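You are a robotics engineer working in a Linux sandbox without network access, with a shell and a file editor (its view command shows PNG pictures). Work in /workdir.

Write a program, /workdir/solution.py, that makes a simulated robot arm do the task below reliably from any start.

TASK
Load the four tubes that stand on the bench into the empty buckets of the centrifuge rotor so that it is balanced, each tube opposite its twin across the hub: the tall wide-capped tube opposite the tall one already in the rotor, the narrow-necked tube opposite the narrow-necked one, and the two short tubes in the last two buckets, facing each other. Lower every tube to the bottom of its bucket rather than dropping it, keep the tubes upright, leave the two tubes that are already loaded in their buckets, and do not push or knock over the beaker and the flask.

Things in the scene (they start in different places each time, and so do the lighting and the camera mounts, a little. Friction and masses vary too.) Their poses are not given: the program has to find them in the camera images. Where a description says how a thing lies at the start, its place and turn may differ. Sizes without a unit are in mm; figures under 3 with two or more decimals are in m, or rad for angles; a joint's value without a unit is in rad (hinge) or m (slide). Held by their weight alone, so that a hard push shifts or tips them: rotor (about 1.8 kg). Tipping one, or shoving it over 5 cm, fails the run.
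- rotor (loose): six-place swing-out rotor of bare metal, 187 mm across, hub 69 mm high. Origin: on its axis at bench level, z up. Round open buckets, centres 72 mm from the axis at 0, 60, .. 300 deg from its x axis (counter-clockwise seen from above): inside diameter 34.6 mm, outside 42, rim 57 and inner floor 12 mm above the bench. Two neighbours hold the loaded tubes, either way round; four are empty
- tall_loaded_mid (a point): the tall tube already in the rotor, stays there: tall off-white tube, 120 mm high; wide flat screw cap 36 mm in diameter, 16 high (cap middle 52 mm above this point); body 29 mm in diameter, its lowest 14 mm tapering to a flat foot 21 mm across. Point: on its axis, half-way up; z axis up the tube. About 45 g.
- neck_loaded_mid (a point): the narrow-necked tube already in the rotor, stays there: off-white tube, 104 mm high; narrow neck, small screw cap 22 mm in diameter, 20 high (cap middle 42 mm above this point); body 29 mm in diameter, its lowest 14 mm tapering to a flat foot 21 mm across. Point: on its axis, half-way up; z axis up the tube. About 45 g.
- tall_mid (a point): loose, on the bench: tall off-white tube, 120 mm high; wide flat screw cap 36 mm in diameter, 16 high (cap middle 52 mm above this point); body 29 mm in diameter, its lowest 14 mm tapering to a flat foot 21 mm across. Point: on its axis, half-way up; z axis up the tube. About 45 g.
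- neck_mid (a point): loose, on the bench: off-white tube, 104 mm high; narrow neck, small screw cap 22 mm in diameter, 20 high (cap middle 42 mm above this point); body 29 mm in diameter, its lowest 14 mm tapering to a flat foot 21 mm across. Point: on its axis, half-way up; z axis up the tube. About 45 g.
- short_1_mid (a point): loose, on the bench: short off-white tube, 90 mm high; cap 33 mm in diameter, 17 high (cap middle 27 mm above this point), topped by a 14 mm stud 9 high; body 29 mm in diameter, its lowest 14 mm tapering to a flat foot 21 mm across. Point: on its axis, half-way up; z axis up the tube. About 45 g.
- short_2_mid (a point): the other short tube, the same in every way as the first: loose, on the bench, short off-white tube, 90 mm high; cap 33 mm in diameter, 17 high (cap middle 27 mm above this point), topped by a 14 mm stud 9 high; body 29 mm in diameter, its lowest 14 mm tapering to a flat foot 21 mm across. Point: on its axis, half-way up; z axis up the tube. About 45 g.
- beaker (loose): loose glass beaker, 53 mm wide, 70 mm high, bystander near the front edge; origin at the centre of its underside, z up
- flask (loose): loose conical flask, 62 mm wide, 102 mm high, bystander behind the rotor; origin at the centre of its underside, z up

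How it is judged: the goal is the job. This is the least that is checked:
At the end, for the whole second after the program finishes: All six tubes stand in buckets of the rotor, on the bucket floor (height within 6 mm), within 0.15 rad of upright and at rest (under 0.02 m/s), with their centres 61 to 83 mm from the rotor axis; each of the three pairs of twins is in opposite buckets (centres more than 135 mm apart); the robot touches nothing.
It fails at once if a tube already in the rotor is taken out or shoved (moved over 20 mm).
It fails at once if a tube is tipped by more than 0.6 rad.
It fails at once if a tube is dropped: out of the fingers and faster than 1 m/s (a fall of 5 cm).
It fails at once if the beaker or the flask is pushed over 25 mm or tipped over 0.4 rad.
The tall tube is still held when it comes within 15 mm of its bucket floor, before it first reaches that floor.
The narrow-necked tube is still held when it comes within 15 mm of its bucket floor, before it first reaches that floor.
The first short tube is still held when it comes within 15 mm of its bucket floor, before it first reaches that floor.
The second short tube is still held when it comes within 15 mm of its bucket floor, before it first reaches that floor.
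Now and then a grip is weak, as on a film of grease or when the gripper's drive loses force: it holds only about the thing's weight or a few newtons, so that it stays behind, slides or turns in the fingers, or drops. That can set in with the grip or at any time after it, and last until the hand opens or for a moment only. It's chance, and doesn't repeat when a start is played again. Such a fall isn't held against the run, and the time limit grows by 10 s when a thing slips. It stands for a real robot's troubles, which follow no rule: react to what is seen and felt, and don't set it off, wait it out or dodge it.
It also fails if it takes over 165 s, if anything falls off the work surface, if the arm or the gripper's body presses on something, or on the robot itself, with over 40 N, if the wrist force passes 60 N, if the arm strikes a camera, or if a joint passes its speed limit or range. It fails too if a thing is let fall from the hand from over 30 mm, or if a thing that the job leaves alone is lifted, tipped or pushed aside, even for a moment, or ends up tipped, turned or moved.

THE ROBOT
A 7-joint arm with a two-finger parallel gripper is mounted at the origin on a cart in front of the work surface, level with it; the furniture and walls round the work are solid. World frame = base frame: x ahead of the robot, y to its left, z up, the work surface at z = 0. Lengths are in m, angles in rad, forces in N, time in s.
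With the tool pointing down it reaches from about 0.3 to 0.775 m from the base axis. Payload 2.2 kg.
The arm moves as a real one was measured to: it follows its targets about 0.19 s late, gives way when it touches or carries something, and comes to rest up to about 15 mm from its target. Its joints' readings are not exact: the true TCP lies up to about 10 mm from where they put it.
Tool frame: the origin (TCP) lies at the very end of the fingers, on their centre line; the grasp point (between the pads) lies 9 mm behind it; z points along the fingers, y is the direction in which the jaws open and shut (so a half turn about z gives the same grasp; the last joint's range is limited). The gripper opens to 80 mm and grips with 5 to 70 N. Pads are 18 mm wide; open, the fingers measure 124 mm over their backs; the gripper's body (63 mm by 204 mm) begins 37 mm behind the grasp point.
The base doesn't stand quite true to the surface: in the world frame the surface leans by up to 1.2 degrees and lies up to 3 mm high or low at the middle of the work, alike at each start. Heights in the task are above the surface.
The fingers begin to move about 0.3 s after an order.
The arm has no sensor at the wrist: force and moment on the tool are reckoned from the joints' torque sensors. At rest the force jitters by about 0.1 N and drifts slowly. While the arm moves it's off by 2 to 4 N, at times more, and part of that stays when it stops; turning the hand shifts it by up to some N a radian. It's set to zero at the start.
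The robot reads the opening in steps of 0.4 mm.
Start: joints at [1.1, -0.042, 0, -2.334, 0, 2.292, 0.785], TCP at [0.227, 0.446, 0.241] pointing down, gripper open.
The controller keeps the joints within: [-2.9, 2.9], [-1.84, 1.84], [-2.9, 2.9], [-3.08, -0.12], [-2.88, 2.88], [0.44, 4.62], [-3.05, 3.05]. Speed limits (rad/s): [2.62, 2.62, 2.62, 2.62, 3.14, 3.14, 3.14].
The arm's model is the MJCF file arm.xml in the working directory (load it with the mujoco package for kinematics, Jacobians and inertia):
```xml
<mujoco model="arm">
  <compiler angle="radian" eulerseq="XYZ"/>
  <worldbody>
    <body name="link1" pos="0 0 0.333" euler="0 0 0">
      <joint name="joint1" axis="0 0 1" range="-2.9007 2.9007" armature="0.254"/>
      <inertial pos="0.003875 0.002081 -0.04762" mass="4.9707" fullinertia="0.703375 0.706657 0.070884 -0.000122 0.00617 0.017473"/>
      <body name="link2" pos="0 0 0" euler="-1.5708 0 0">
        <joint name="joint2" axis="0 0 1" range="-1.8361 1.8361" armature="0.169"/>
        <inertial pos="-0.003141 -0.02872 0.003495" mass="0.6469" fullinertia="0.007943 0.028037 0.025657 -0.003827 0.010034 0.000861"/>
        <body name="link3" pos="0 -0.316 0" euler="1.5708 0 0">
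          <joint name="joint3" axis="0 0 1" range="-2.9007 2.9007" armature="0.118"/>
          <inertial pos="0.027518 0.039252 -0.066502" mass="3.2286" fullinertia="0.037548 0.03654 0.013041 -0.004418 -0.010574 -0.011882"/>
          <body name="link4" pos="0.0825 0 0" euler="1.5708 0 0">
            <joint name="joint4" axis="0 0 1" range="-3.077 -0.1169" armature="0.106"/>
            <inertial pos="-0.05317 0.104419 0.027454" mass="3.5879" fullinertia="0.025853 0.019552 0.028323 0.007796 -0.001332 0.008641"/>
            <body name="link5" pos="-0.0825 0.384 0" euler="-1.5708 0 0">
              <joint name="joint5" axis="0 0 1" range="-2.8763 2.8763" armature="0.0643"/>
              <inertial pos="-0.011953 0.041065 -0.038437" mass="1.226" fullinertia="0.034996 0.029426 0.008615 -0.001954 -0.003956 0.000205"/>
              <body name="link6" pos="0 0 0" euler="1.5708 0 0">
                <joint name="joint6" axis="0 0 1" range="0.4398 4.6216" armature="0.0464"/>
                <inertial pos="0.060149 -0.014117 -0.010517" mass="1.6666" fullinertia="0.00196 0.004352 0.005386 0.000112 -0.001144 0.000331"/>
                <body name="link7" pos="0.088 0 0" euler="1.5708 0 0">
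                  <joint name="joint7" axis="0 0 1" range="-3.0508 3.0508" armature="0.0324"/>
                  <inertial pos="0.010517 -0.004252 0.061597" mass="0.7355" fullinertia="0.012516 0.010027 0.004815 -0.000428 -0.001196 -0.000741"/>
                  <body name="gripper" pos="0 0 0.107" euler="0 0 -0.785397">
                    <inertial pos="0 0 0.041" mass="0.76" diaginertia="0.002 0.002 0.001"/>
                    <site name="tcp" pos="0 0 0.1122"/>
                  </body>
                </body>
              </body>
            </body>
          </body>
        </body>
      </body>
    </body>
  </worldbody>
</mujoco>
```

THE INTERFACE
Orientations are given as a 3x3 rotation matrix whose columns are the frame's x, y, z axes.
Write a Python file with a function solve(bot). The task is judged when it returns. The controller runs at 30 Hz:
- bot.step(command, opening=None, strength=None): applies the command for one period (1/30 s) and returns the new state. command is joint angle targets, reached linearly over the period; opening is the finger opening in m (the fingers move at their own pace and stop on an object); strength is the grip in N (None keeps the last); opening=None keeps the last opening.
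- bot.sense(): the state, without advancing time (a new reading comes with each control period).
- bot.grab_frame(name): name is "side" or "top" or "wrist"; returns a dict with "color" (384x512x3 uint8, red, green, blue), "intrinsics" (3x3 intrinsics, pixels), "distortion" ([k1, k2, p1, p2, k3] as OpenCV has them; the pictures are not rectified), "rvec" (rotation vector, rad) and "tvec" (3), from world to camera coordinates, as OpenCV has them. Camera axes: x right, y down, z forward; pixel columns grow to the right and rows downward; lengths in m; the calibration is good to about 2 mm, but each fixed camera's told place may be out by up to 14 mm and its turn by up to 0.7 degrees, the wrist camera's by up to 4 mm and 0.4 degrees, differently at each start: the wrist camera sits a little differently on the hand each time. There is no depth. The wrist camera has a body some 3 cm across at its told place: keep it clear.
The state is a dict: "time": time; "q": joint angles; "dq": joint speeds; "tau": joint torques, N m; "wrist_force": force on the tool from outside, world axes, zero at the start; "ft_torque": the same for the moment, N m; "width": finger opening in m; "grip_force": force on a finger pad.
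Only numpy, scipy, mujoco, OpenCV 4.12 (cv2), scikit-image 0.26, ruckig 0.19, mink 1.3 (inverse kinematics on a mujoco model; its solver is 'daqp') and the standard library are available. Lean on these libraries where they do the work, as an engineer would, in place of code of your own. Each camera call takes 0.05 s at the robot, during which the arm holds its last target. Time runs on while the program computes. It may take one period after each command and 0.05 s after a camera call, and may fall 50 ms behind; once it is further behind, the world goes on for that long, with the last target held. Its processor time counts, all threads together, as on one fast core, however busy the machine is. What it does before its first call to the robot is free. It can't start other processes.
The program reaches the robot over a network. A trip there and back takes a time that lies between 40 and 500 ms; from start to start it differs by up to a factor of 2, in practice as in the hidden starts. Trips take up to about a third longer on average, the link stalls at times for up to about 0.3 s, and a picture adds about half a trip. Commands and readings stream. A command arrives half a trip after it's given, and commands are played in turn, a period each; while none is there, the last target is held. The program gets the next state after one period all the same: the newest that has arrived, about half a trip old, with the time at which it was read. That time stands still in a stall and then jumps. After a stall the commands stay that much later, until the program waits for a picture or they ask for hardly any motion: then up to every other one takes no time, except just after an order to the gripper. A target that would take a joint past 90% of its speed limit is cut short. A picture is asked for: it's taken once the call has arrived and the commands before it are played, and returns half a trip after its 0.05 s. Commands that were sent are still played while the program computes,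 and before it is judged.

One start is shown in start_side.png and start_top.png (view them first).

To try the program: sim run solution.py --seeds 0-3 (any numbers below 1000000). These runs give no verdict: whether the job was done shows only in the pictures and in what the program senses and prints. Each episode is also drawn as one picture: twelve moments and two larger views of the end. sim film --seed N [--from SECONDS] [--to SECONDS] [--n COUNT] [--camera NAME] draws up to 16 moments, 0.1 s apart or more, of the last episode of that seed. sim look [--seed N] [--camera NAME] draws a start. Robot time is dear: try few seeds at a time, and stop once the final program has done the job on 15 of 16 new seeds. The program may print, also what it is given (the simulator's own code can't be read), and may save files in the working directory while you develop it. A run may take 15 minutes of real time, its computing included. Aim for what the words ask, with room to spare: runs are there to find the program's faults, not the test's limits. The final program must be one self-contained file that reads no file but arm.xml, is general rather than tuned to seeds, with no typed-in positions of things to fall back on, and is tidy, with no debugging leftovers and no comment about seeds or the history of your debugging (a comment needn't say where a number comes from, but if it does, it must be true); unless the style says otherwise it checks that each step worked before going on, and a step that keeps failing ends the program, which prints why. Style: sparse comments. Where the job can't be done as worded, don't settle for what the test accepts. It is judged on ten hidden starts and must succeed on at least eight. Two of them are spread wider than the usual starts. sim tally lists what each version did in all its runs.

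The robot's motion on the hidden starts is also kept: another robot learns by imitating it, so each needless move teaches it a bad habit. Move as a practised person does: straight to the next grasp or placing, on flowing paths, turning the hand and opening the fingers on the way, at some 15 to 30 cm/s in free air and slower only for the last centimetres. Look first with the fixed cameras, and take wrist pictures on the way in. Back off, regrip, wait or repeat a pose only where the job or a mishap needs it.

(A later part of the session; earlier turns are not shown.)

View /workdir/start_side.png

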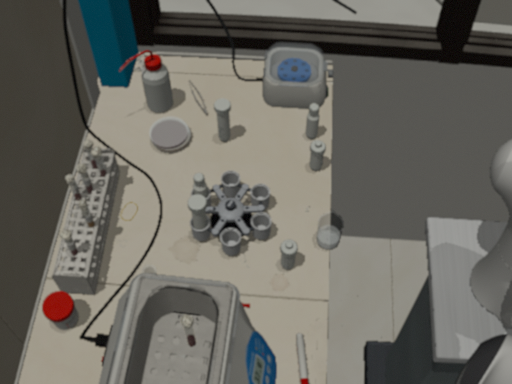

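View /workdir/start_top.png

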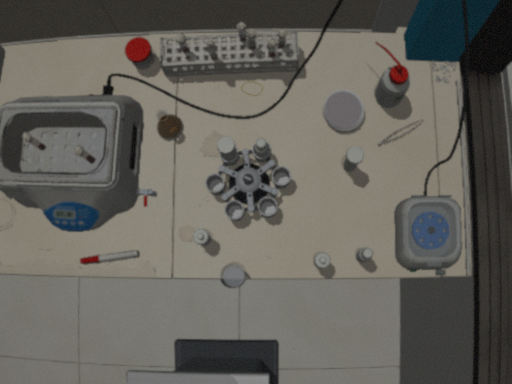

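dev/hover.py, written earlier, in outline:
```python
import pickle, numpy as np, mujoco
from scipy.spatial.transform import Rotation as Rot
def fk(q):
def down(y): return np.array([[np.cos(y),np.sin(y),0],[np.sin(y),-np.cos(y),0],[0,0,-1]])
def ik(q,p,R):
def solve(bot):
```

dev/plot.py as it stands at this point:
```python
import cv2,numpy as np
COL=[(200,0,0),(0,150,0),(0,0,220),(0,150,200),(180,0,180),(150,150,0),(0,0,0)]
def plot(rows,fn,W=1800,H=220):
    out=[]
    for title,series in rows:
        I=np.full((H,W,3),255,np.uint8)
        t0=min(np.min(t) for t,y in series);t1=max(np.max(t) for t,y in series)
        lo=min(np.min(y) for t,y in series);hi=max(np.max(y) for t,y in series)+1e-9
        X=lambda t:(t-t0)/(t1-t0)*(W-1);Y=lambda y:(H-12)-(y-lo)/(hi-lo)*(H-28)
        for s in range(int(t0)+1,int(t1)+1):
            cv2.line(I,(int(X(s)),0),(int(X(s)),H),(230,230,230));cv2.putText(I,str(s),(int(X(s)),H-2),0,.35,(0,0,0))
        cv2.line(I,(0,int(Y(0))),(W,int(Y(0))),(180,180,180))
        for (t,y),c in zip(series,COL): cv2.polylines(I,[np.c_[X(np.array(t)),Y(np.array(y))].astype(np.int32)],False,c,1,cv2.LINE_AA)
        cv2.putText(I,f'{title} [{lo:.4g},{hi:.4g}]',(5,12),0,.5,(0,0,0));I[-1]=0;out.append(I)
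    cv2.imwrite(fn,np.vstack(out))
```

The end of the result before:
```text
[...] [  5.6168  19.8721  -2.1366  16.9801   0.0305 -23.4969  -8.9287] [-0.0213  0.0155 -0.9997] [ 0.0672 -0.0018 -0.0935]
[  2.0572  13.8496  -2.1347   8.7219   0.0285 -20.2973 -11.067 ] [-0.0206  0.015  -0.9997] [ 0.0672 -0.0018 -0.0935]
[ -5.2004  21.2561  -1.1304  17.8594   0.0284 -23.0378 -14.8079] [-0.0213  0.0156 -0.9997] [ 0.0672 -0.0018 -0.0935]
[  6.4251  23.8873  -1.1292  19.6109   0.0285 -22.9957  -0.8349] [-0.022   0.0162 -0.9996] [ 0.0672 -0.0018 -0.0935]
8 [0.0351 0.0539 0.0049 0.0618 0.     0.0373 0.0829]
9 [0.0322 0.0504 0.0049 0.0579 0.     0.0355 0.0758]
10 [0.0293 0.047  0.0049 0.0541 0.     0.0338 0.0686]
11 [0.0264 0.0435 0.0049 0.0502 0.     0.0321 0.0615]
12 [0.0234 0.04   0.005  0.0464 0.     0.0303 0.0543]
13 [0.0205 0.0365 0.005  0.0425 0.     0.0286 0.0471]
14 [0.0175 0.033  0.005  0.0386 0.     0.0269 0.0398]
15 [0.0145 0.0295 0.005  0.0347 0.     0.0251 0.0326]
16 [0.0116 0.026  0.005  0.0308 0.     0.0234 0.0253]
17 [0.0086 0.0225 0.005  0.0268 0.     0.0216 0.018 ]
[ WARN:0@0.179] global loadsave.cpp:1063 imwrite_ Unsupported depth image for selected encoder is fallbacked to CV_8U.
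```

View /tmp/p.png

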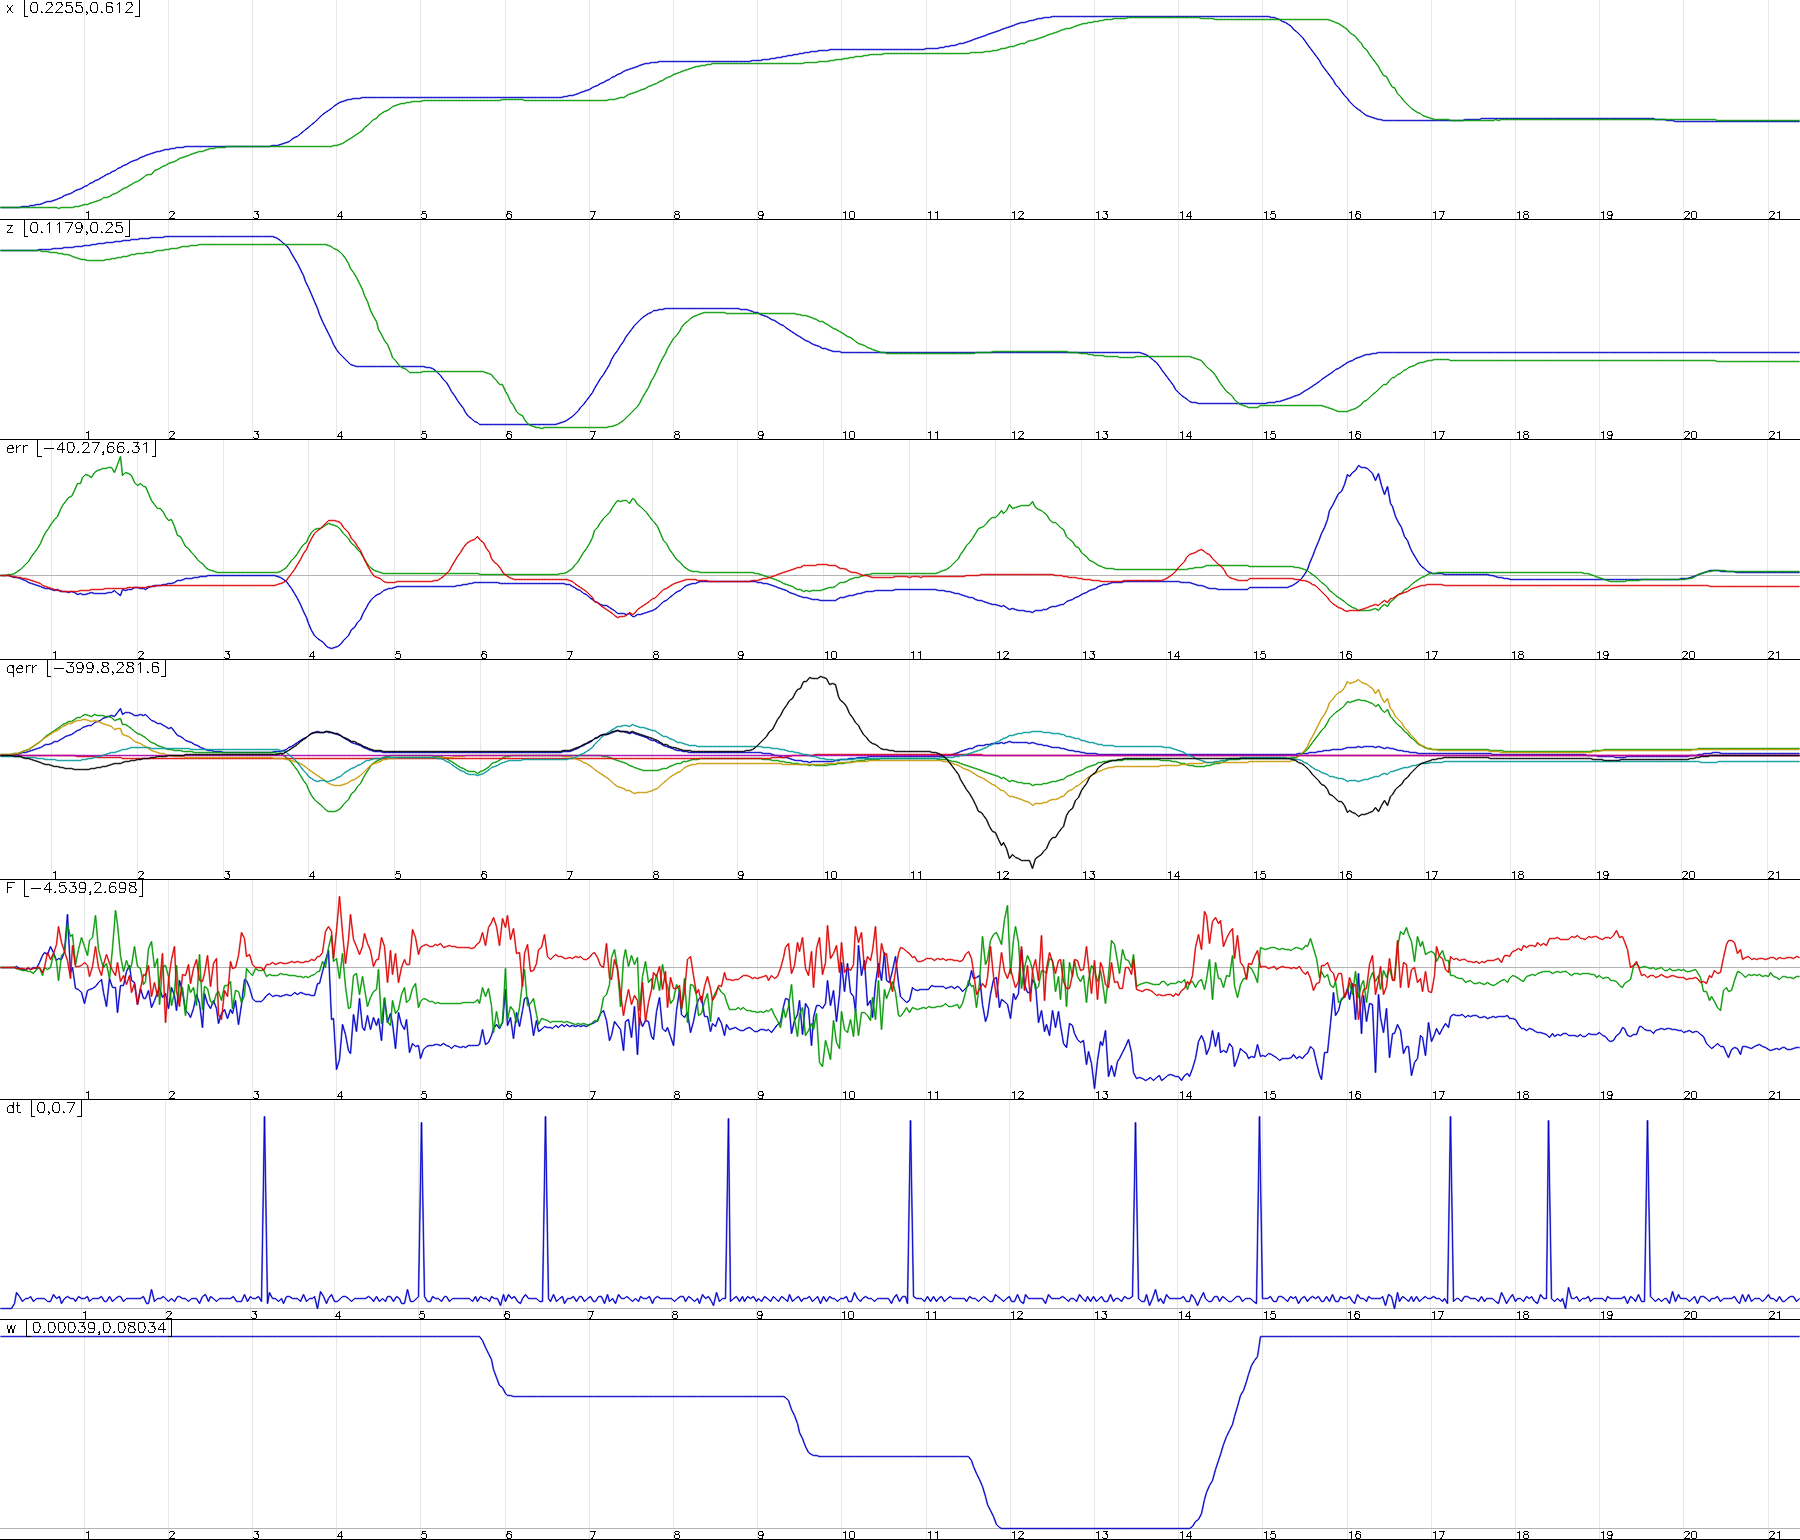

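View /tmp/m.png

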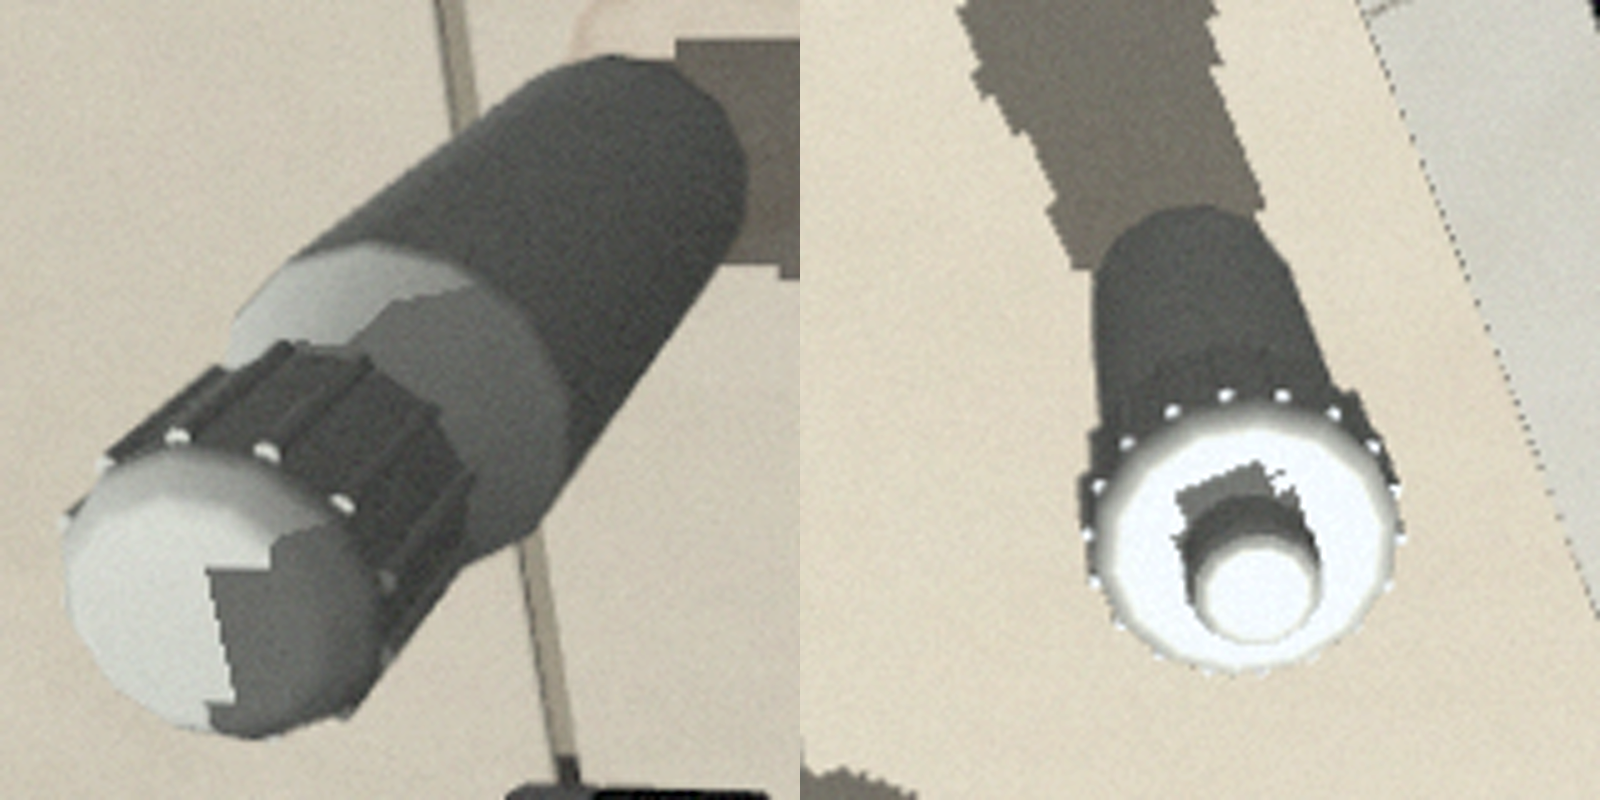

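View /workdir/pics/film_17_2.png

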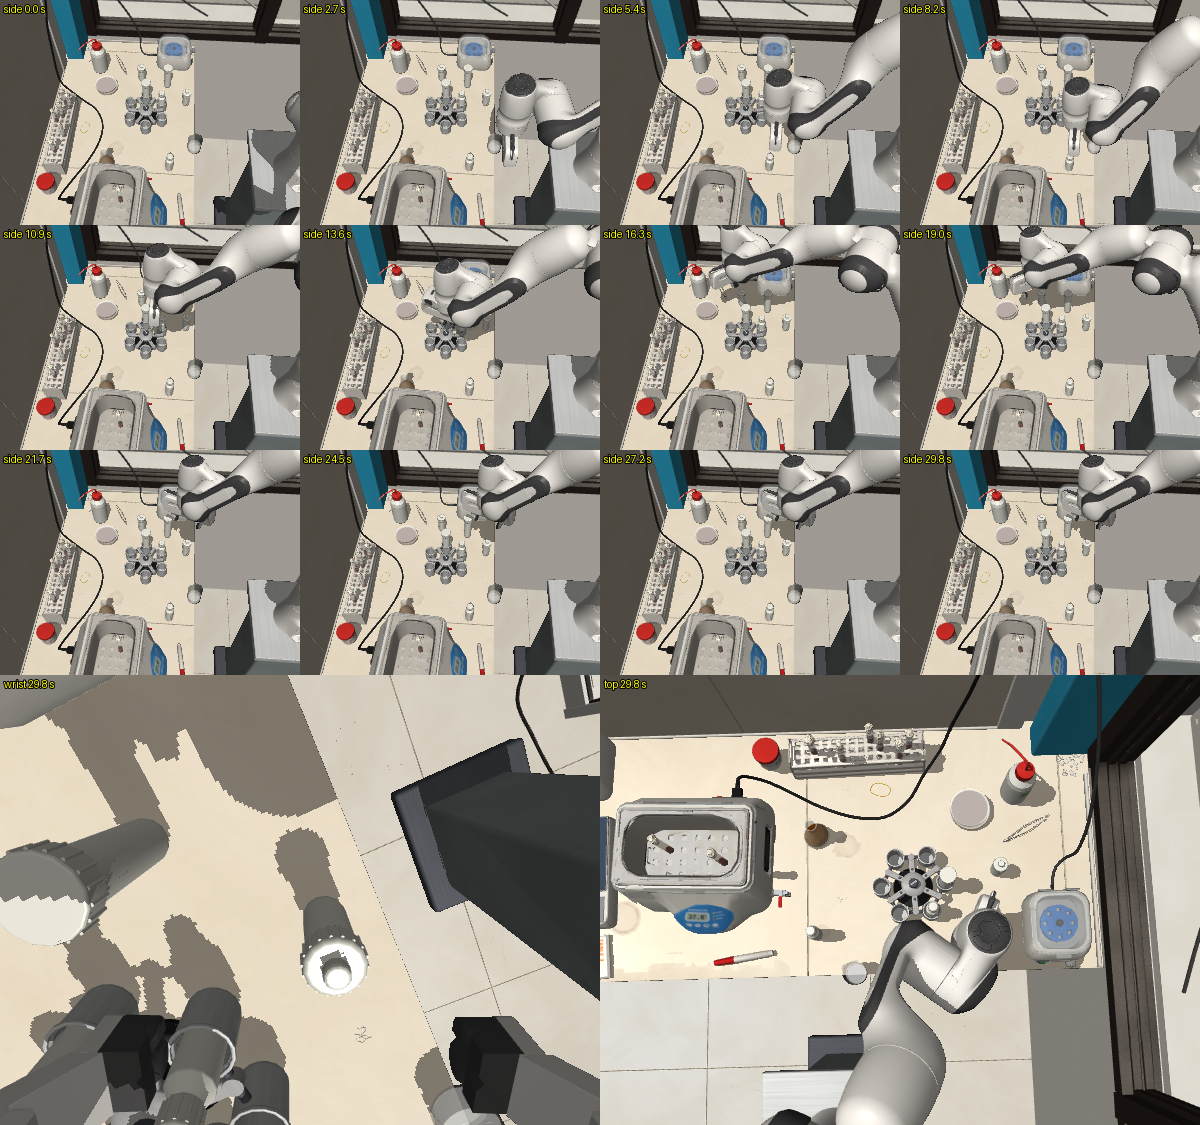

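```bash
cd /workdir; cat > dev/dyn2.py <<'E'
import sys;sys.path.insert(0,'dev')
from hover import *
from plot import plot
from scipy.optimize import least_squares
from scipy.signal import savgol_filter
np.set_printoptions(precision=3,suppress=True,linewidth=150)
log,pics=pickle.load(open('data/hover.pkl','rb'))
Q=np.array([l[0] for l in log]);q=np.array([l[1]['q'] for l in log]);dq=np.array([l[1]['dq'] for l in log]);t=np.array([l[1]['time'] for l in log]);tau=np.array([l[1]['tau'] for l in log])
N=len(t);i=np.arange(N)/30
J=np.zeros((N,6,7));M=np.zeros((N,7,7));G=np.zeros((N,7))
for k in range(N):
    d.qpos[:]=q[k];mujoco.mj_forward(m,d);mujoco.mj_jacSite(m,d,J[k,:3],J[k,3:],0);G[k]=d.qfrc_bias
    mujoco.mj_jac(m,d,J[k,:3],J[k,3:],d.xpos[-1],m.nbody-1)
    for a in range(7): mujoco.mj_mulM(m,d,M[k,a],np.eye(7)[a])
# command time: smoothed reading time
tc=np.zeros(N);b=[0]+[p[3] for p in pics]
for a,c in zip(b[:-1],b[1:]): tc[a:c]=i[a:c]+np.median(t[a+6:c]-i[a+6:c])
Kq=np.array([40,30,50,25,35,25,10.]);Kx=np.array([750,750,750,15,15,15.]);Dq=np.array([4,6,5,5,3,2,1.]);Dx=np.array([37,37,37,2,2,2.])
ddq=savgol_filter(dq,7,2,deriv=1,delta=1/30,axis=0)
def res(D,Kx=Kx):
    Qi=np.array([np.interp(t-D,tc,Q[:,a]) for a in range(7)]).T
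    e=Qi-q
    return Kq*e+np.einsum('nia,ni->na',J,Kx*np.einsum('nia,na->ni',J,e))-Dq*dq-np.einsum('nia,ni->na',J,Dx*np.einsum('nia,na->ni',J,dq))-np.einsum('nab,nb->na',M,ddq)
for D in np.arange(.40,.56,.02):
  for kx in (400,750):
    r=res(D,np.r_[[kx]*3,15,15,15]);o=[]
    for a in (0,1,3,5,6):
        k=np.abs(dq[:,a])>.03;A=np.c_[np.sign(dq[k,a]),dq[k,a],np.ones(k.sum())];c=np.linalg.lstsq(A,r[k,a],rcond=None)[0];o.append(np.r_[c,np.std(A@c-r[k,a])].round(2))
    print(round(D,2),kx,*o)
r=res(.47)
plot([(f'j{a+1}',[(i,r[:,a]),(i,dq[:,a]*2),(i,tau[:,a]-G[:,a])]) for a in range(7)],'/tmp/p.png')
E
python dev/dyn2.py
```

View /tmp/p.png

```text
0.4 400 [ 2.19  6.54 -0.07  1.26] [ 1.13  2.92 -1.17  0.75] [0.81 4.09 1.12 0.77] [0.68 1.44 0.2  0.18] [0.33 1.97 0.14 0.42]
0.4 750 [ 3.73 13.55 -0.42  2.52] [ 1.35  6.09 -1.68  1.95] [1.29 9.08 2.06 1.94] [ 0.31 -0.01  0.6   0.79] [0.33 1.97 0.14 0.42]
0.42 400 [ 1.83  4.86 -0.07  0.9 ] [ 1.06  2.36 -1.15  0.57] [0.73 3.28 1.08 0.54] [0.71 1.14 0.18 0.12] [0.31 1.5  0.09 0.28]
0.42 750 [ 3.25 11.07 -0.38  2.01] [ 1.26  5.38 -1.66  1.66] [1.18 7.91 1.98 1.6 ] [ 0.37 -0.2   0.56  0.69] [0.31 1.5  0.09 0.28]
0.44 400 [ 1.46  3.16 -0.09  0.57] [ 1.    1.76 -1.14  0.41] [0.67 2.44 1.04 0.33] [0.74 0.83 0.16 0.08] [0.29 1.02 0.04 0.16]
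0.44 750 [ 2.76  8.56 -0.36  1.52] [ 1.18  4.64 -1.65  1.38] [1.08 6.69 1.9  1.27] [ 0.43 -0.39  0.52  0.59] [0.29 1.02 0.04 0.16]
0.46 400 [ 1.09  1.44 -0.11  0.33] [ 0.95  1.12 -1.13  0.28] [0.61 1.55 1.   0.19] [0.78 0.52 0.13 0.06] [ 0.27  0.53 -0.    0.08]
0.46 750 [ 2.26  6.01 -0.34  1.09] [ 1.12  3.83 -1.65  1.11] [1.   5.39 1.82 0.97] [ 0.49 -0.58  0.47  0.49] [ 0.27  0.53 -0.    0.08]
0.48 400 [ 0.7  -0.31 -0.14  0.35] [ 0.91  0.44 -1.13  0.26] [0.57 0.61 0.96 0.23] [0.81 0.19 0.11 0.09] [ 0.26  0.02 -0.05  0.12]
0.48 750 [ 1.75  3.44 -0.34  0.73] [ 1.06  2.98 -1.66  0.85] [0.93 4.01 1.75 0.74] [ 0.55 -0.77  0.43  0.4 ] [ 0.26  0.02 -0.05  0.12]
0.5 400 [ 0.31 -2.06 -0.17  0.59] [ 0.88 -0.26 -1.13  0.35] [ 0.53 -0.36  0.93  0.39] [ 0.84 -0.13  0.09  0.14] [ 0.26 -0.49 -0.09  0.21]
0.5 750 [ 1.24  0.85 -0.34  0.56] [ 1.02  2.08 -1.67  0.63] [0.88 2.59 1.67 0.6 ] [ 0.61 -0.96  0.39  0.3 ] [ 0.26 -0.49 -0.09  0.21]
0.52 400 [-0.09 -3.83 -0.22  0.86] [ 0.86 -1.02 -1.14  0.49] [ 0.51 -1.38  0.89  0.56] [ 0.87 -0.46  0.07  0.2 ] [ 0.26 -1.01 -0.14  0.29]
0.52 750 [ 0.71 -1.76 -0.35  0.67] [ 1.    1.12 -1.7   0.5 ] [0.84 1.09 1.6  0.61] [ 0.67 -1.15  0.35  0.22] [ 0.26 -1.01 -0.14  0.29]
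0.54 400 [-0.49 -5.61 -0.26  1.13] [ 0.84 -1.79 -1.15  0.64] [ 0.49 -2.43  0.85  0.72] [ 0.91 -0.8   0.05  0.26] [ 0.26 -1.54 -0.18  0.37]
0.54 750 [ 0.17 -4.37 -0.36  0.96] [ 0.98  0.13 -1.73  0.52] [ 0.81 -0.45  1.54  0.74] [ 0.73 -1.33  0.3   0.16] [ 0.26 -1.54 -0.18  0.37]
0.56 400 [-0.9  -7.39 -0.32  1.4 ] [ 0.83 -2.6  -1.17  0.8 ] [ 0.48 -3.51  0.82  0.88] [ 0.94 -1.13  0.02  0.31] [ 0.26 -2.07 -0.22  0.43]
0.56 750 [-0.38 -6.99 -0.39  1.28] [ 0.98 -0.9  -1.77  0.69] [ 0.79 -2.04  1.47  0.93] [ 0.8  -1.51  0.26  0.16] [ 0.26 -2.07 -0.22  0.43]
```

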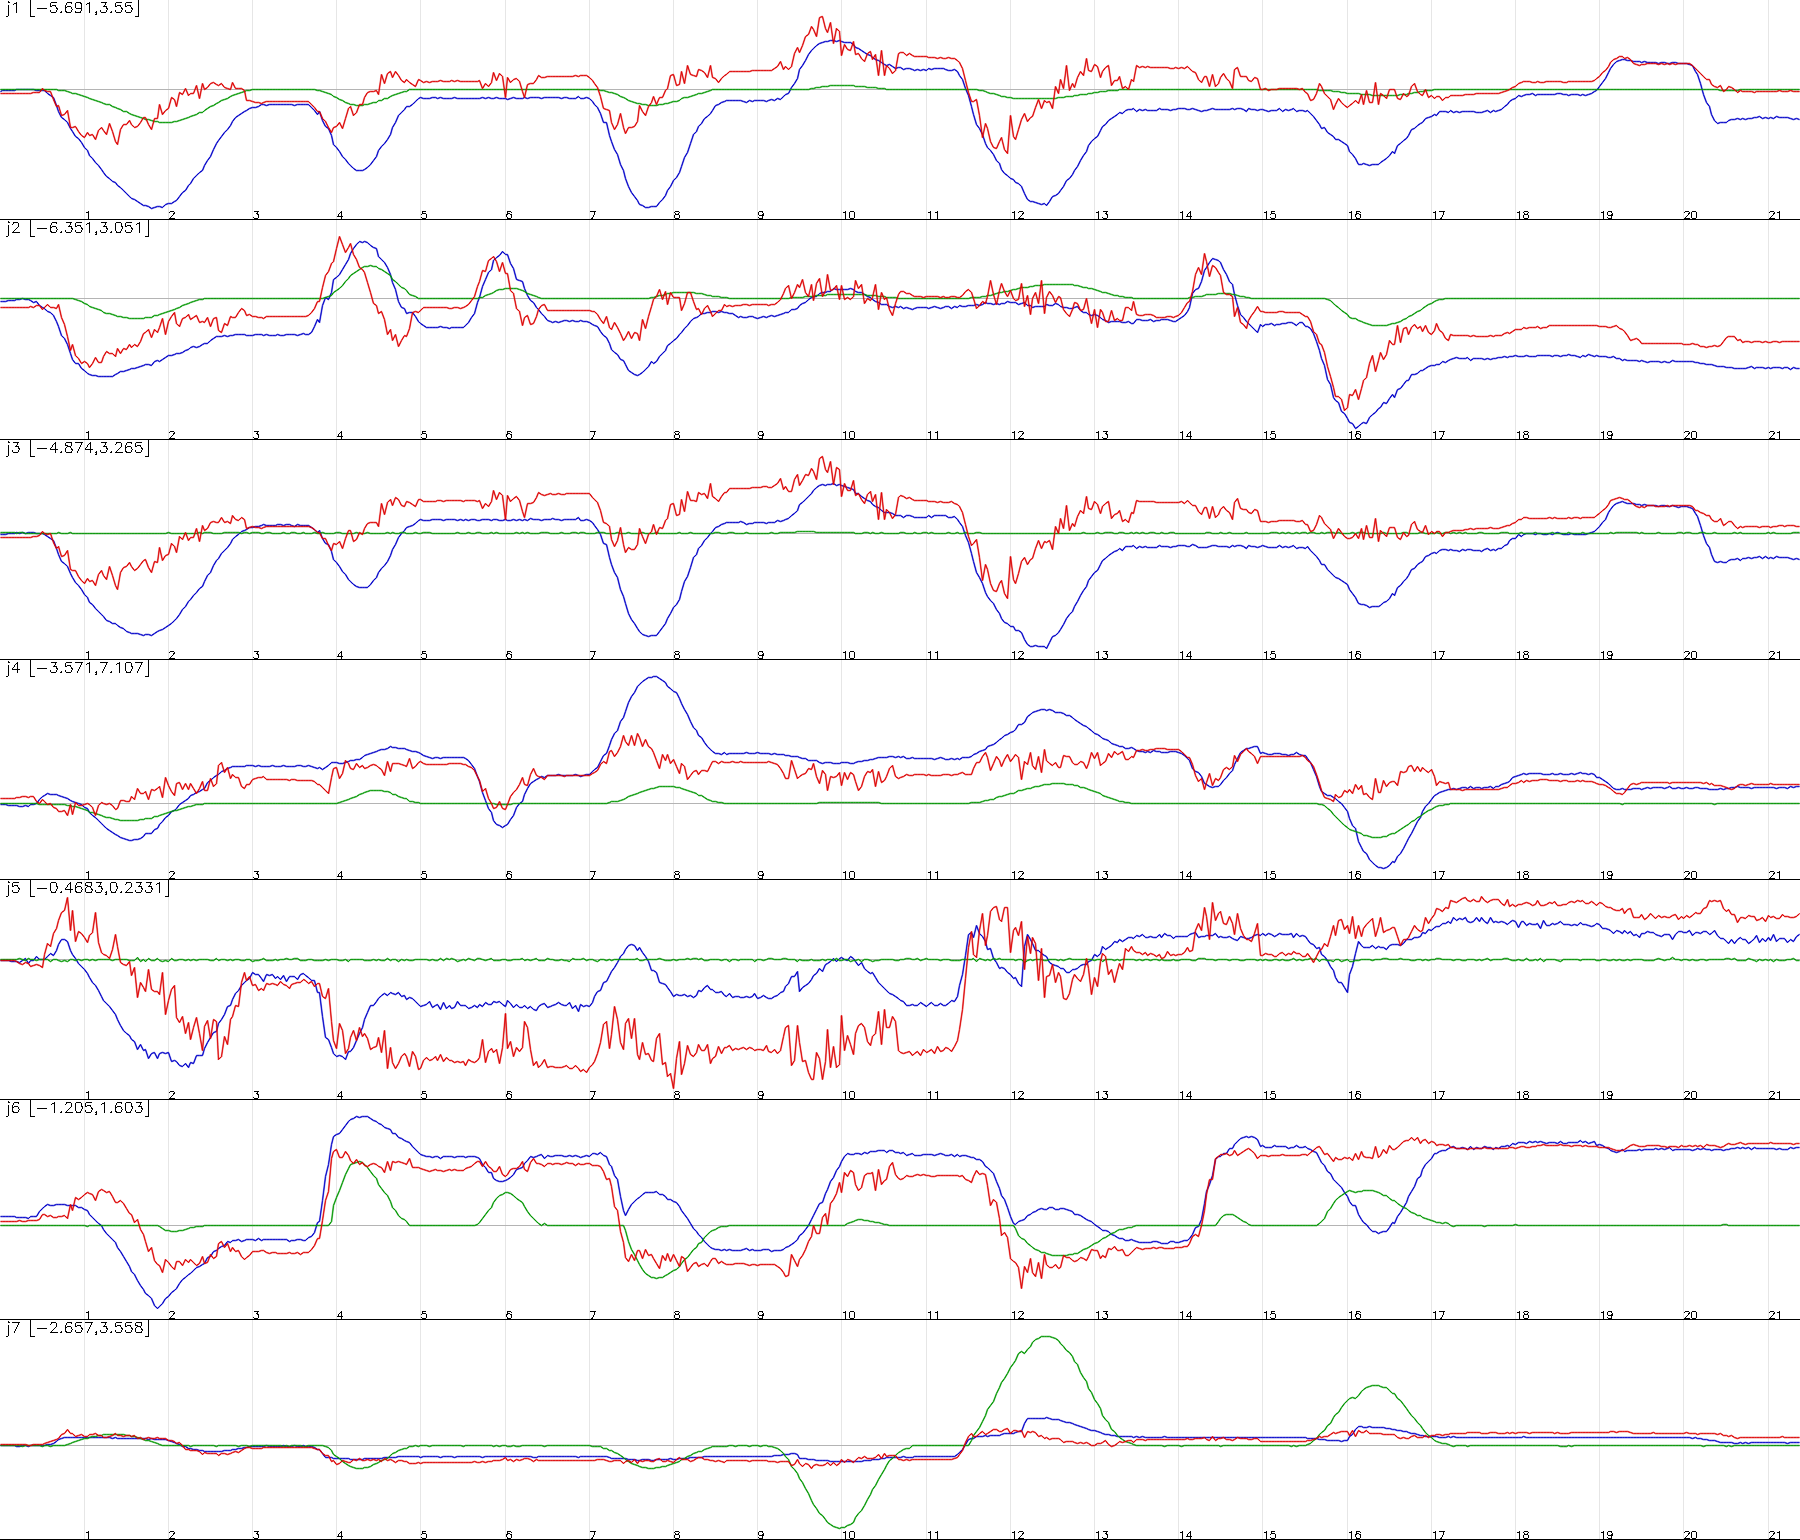

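```bash
cd /workdir; cat > dev/dyn3.py <<'E'
exec(open('dev/dyn2.py').read().split("def res(")[0])
for k in range(N):
    d.qpos[:]=q[k];d.qvel[:]=dq[k];mujoco.mj_forward(m,d);G[k]=d.qfrc_bias
def jac(off):
    Jn=J.copy();Jn[:,:3]+=off*np.cross(J[:,3:],J[:,3:,6:7],axis=1);return Jn
def cmd(x):
    D,kx,kr,dx,dr,off=x[:6];Kq=x[6:13];Dq=x[13:20];Jn=jac(off)
    Qi=np.array([np.interp(t-D,tc,Q[:,a]) for a in range(7)]).T;e=Qi-q
    return Kq*e+np.einsum('nia,ni->na',Jn,np.r_[[kx]*3,[kr]*3]*np.einsum('nia,na->ni',Jn,e)-np.r_[[dx]*3,[dr]*3]*np.einsum('nia,na->ni',Jn,dq))-Dq*dq
x0=np.r_[.47,400,15,37,2,0,Kq,Dq,np.zeros(7)]
f=lambda x:np.r_[((cmd(x)+x[20:]-(tau-G))*[1,1,1,1,3,3,5]).ravel(),(x-x0)[6:20]/x0[6:20]*3]
o=least_squares(f,x0,loss='soft_l1',f_scale=.3,x_scale=np.abs(x0)+.1);x=o.x;print(x[:6],x[6:13],x[13:20],x[20:],sep='\n');print((cmd(x)+x[20:]-(tau-G)).std(0))
for nm,xx in (('fit',x),('nom',np.r_[.475,x0[1:]])):
  r=cmd(xx)-np.einsum('nab,nb->na',M,ddq)
  for a in (0,1,3,5,6):
    k=np.abs(dq[:,a])>.02;A=np.c_[np.sign(dq[k,a]),dq[k,a],np.ones(k.sum())];c=np.linalg.lstsq(A,r[k,a],rcond=None)[0];print(nm,a+1,c,np.std(A@c-r[k,a]).round(2))
r=cmd(x)-np.einsum('nab,nb->na',M,ddq)
plot([(f'j{a+1}',[(i,r[:,a]),(i,dq[:,a]*2),(i,tau[:,a]-G[:,a]-cmd(x)[:,a])]) for a in range(7)],'/tmp/p.png')
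E
python dev/dyn3.py
```

View /tmp/p.png

```text
[  0.457 404.886  20.746  30.495   2.941  -0.011]
[39.533 24.434 36.98  29.216 35.795 20.752 11.66 ]
[5.494 5.638 4.036 7.457 2.984 1.796 1.642]
[ 0.788  0.123  0.852  0.41  -0.065  0.032 -0.024]
[0.533 0.355 0.547 0.403 0.093 0.096 0.116]
fit 1 [ 1.185  0.937 -0.147] 0.43
fit 2 [ 0.871  1.109 -1.103] 0.31
fit 4 [0.658 0.346 1.065] 0.27
fit 6 [ 0.762 -0.106  0.17 ] 0.07
fit 7 [ 0.358  0.059 -0.021] 0.11
nom 1 [ 0.791  0.166 -0.125] 0.32
nom 2 [ 0.921  0.619 -1.124] 0.25
nom 4 [0.589 0.834 0.98 ] 0.2
nom 6 [0.794 0.301 0.118] 0.08
nom 7 [ 0.267  0.147 -0.038] 0.1
```

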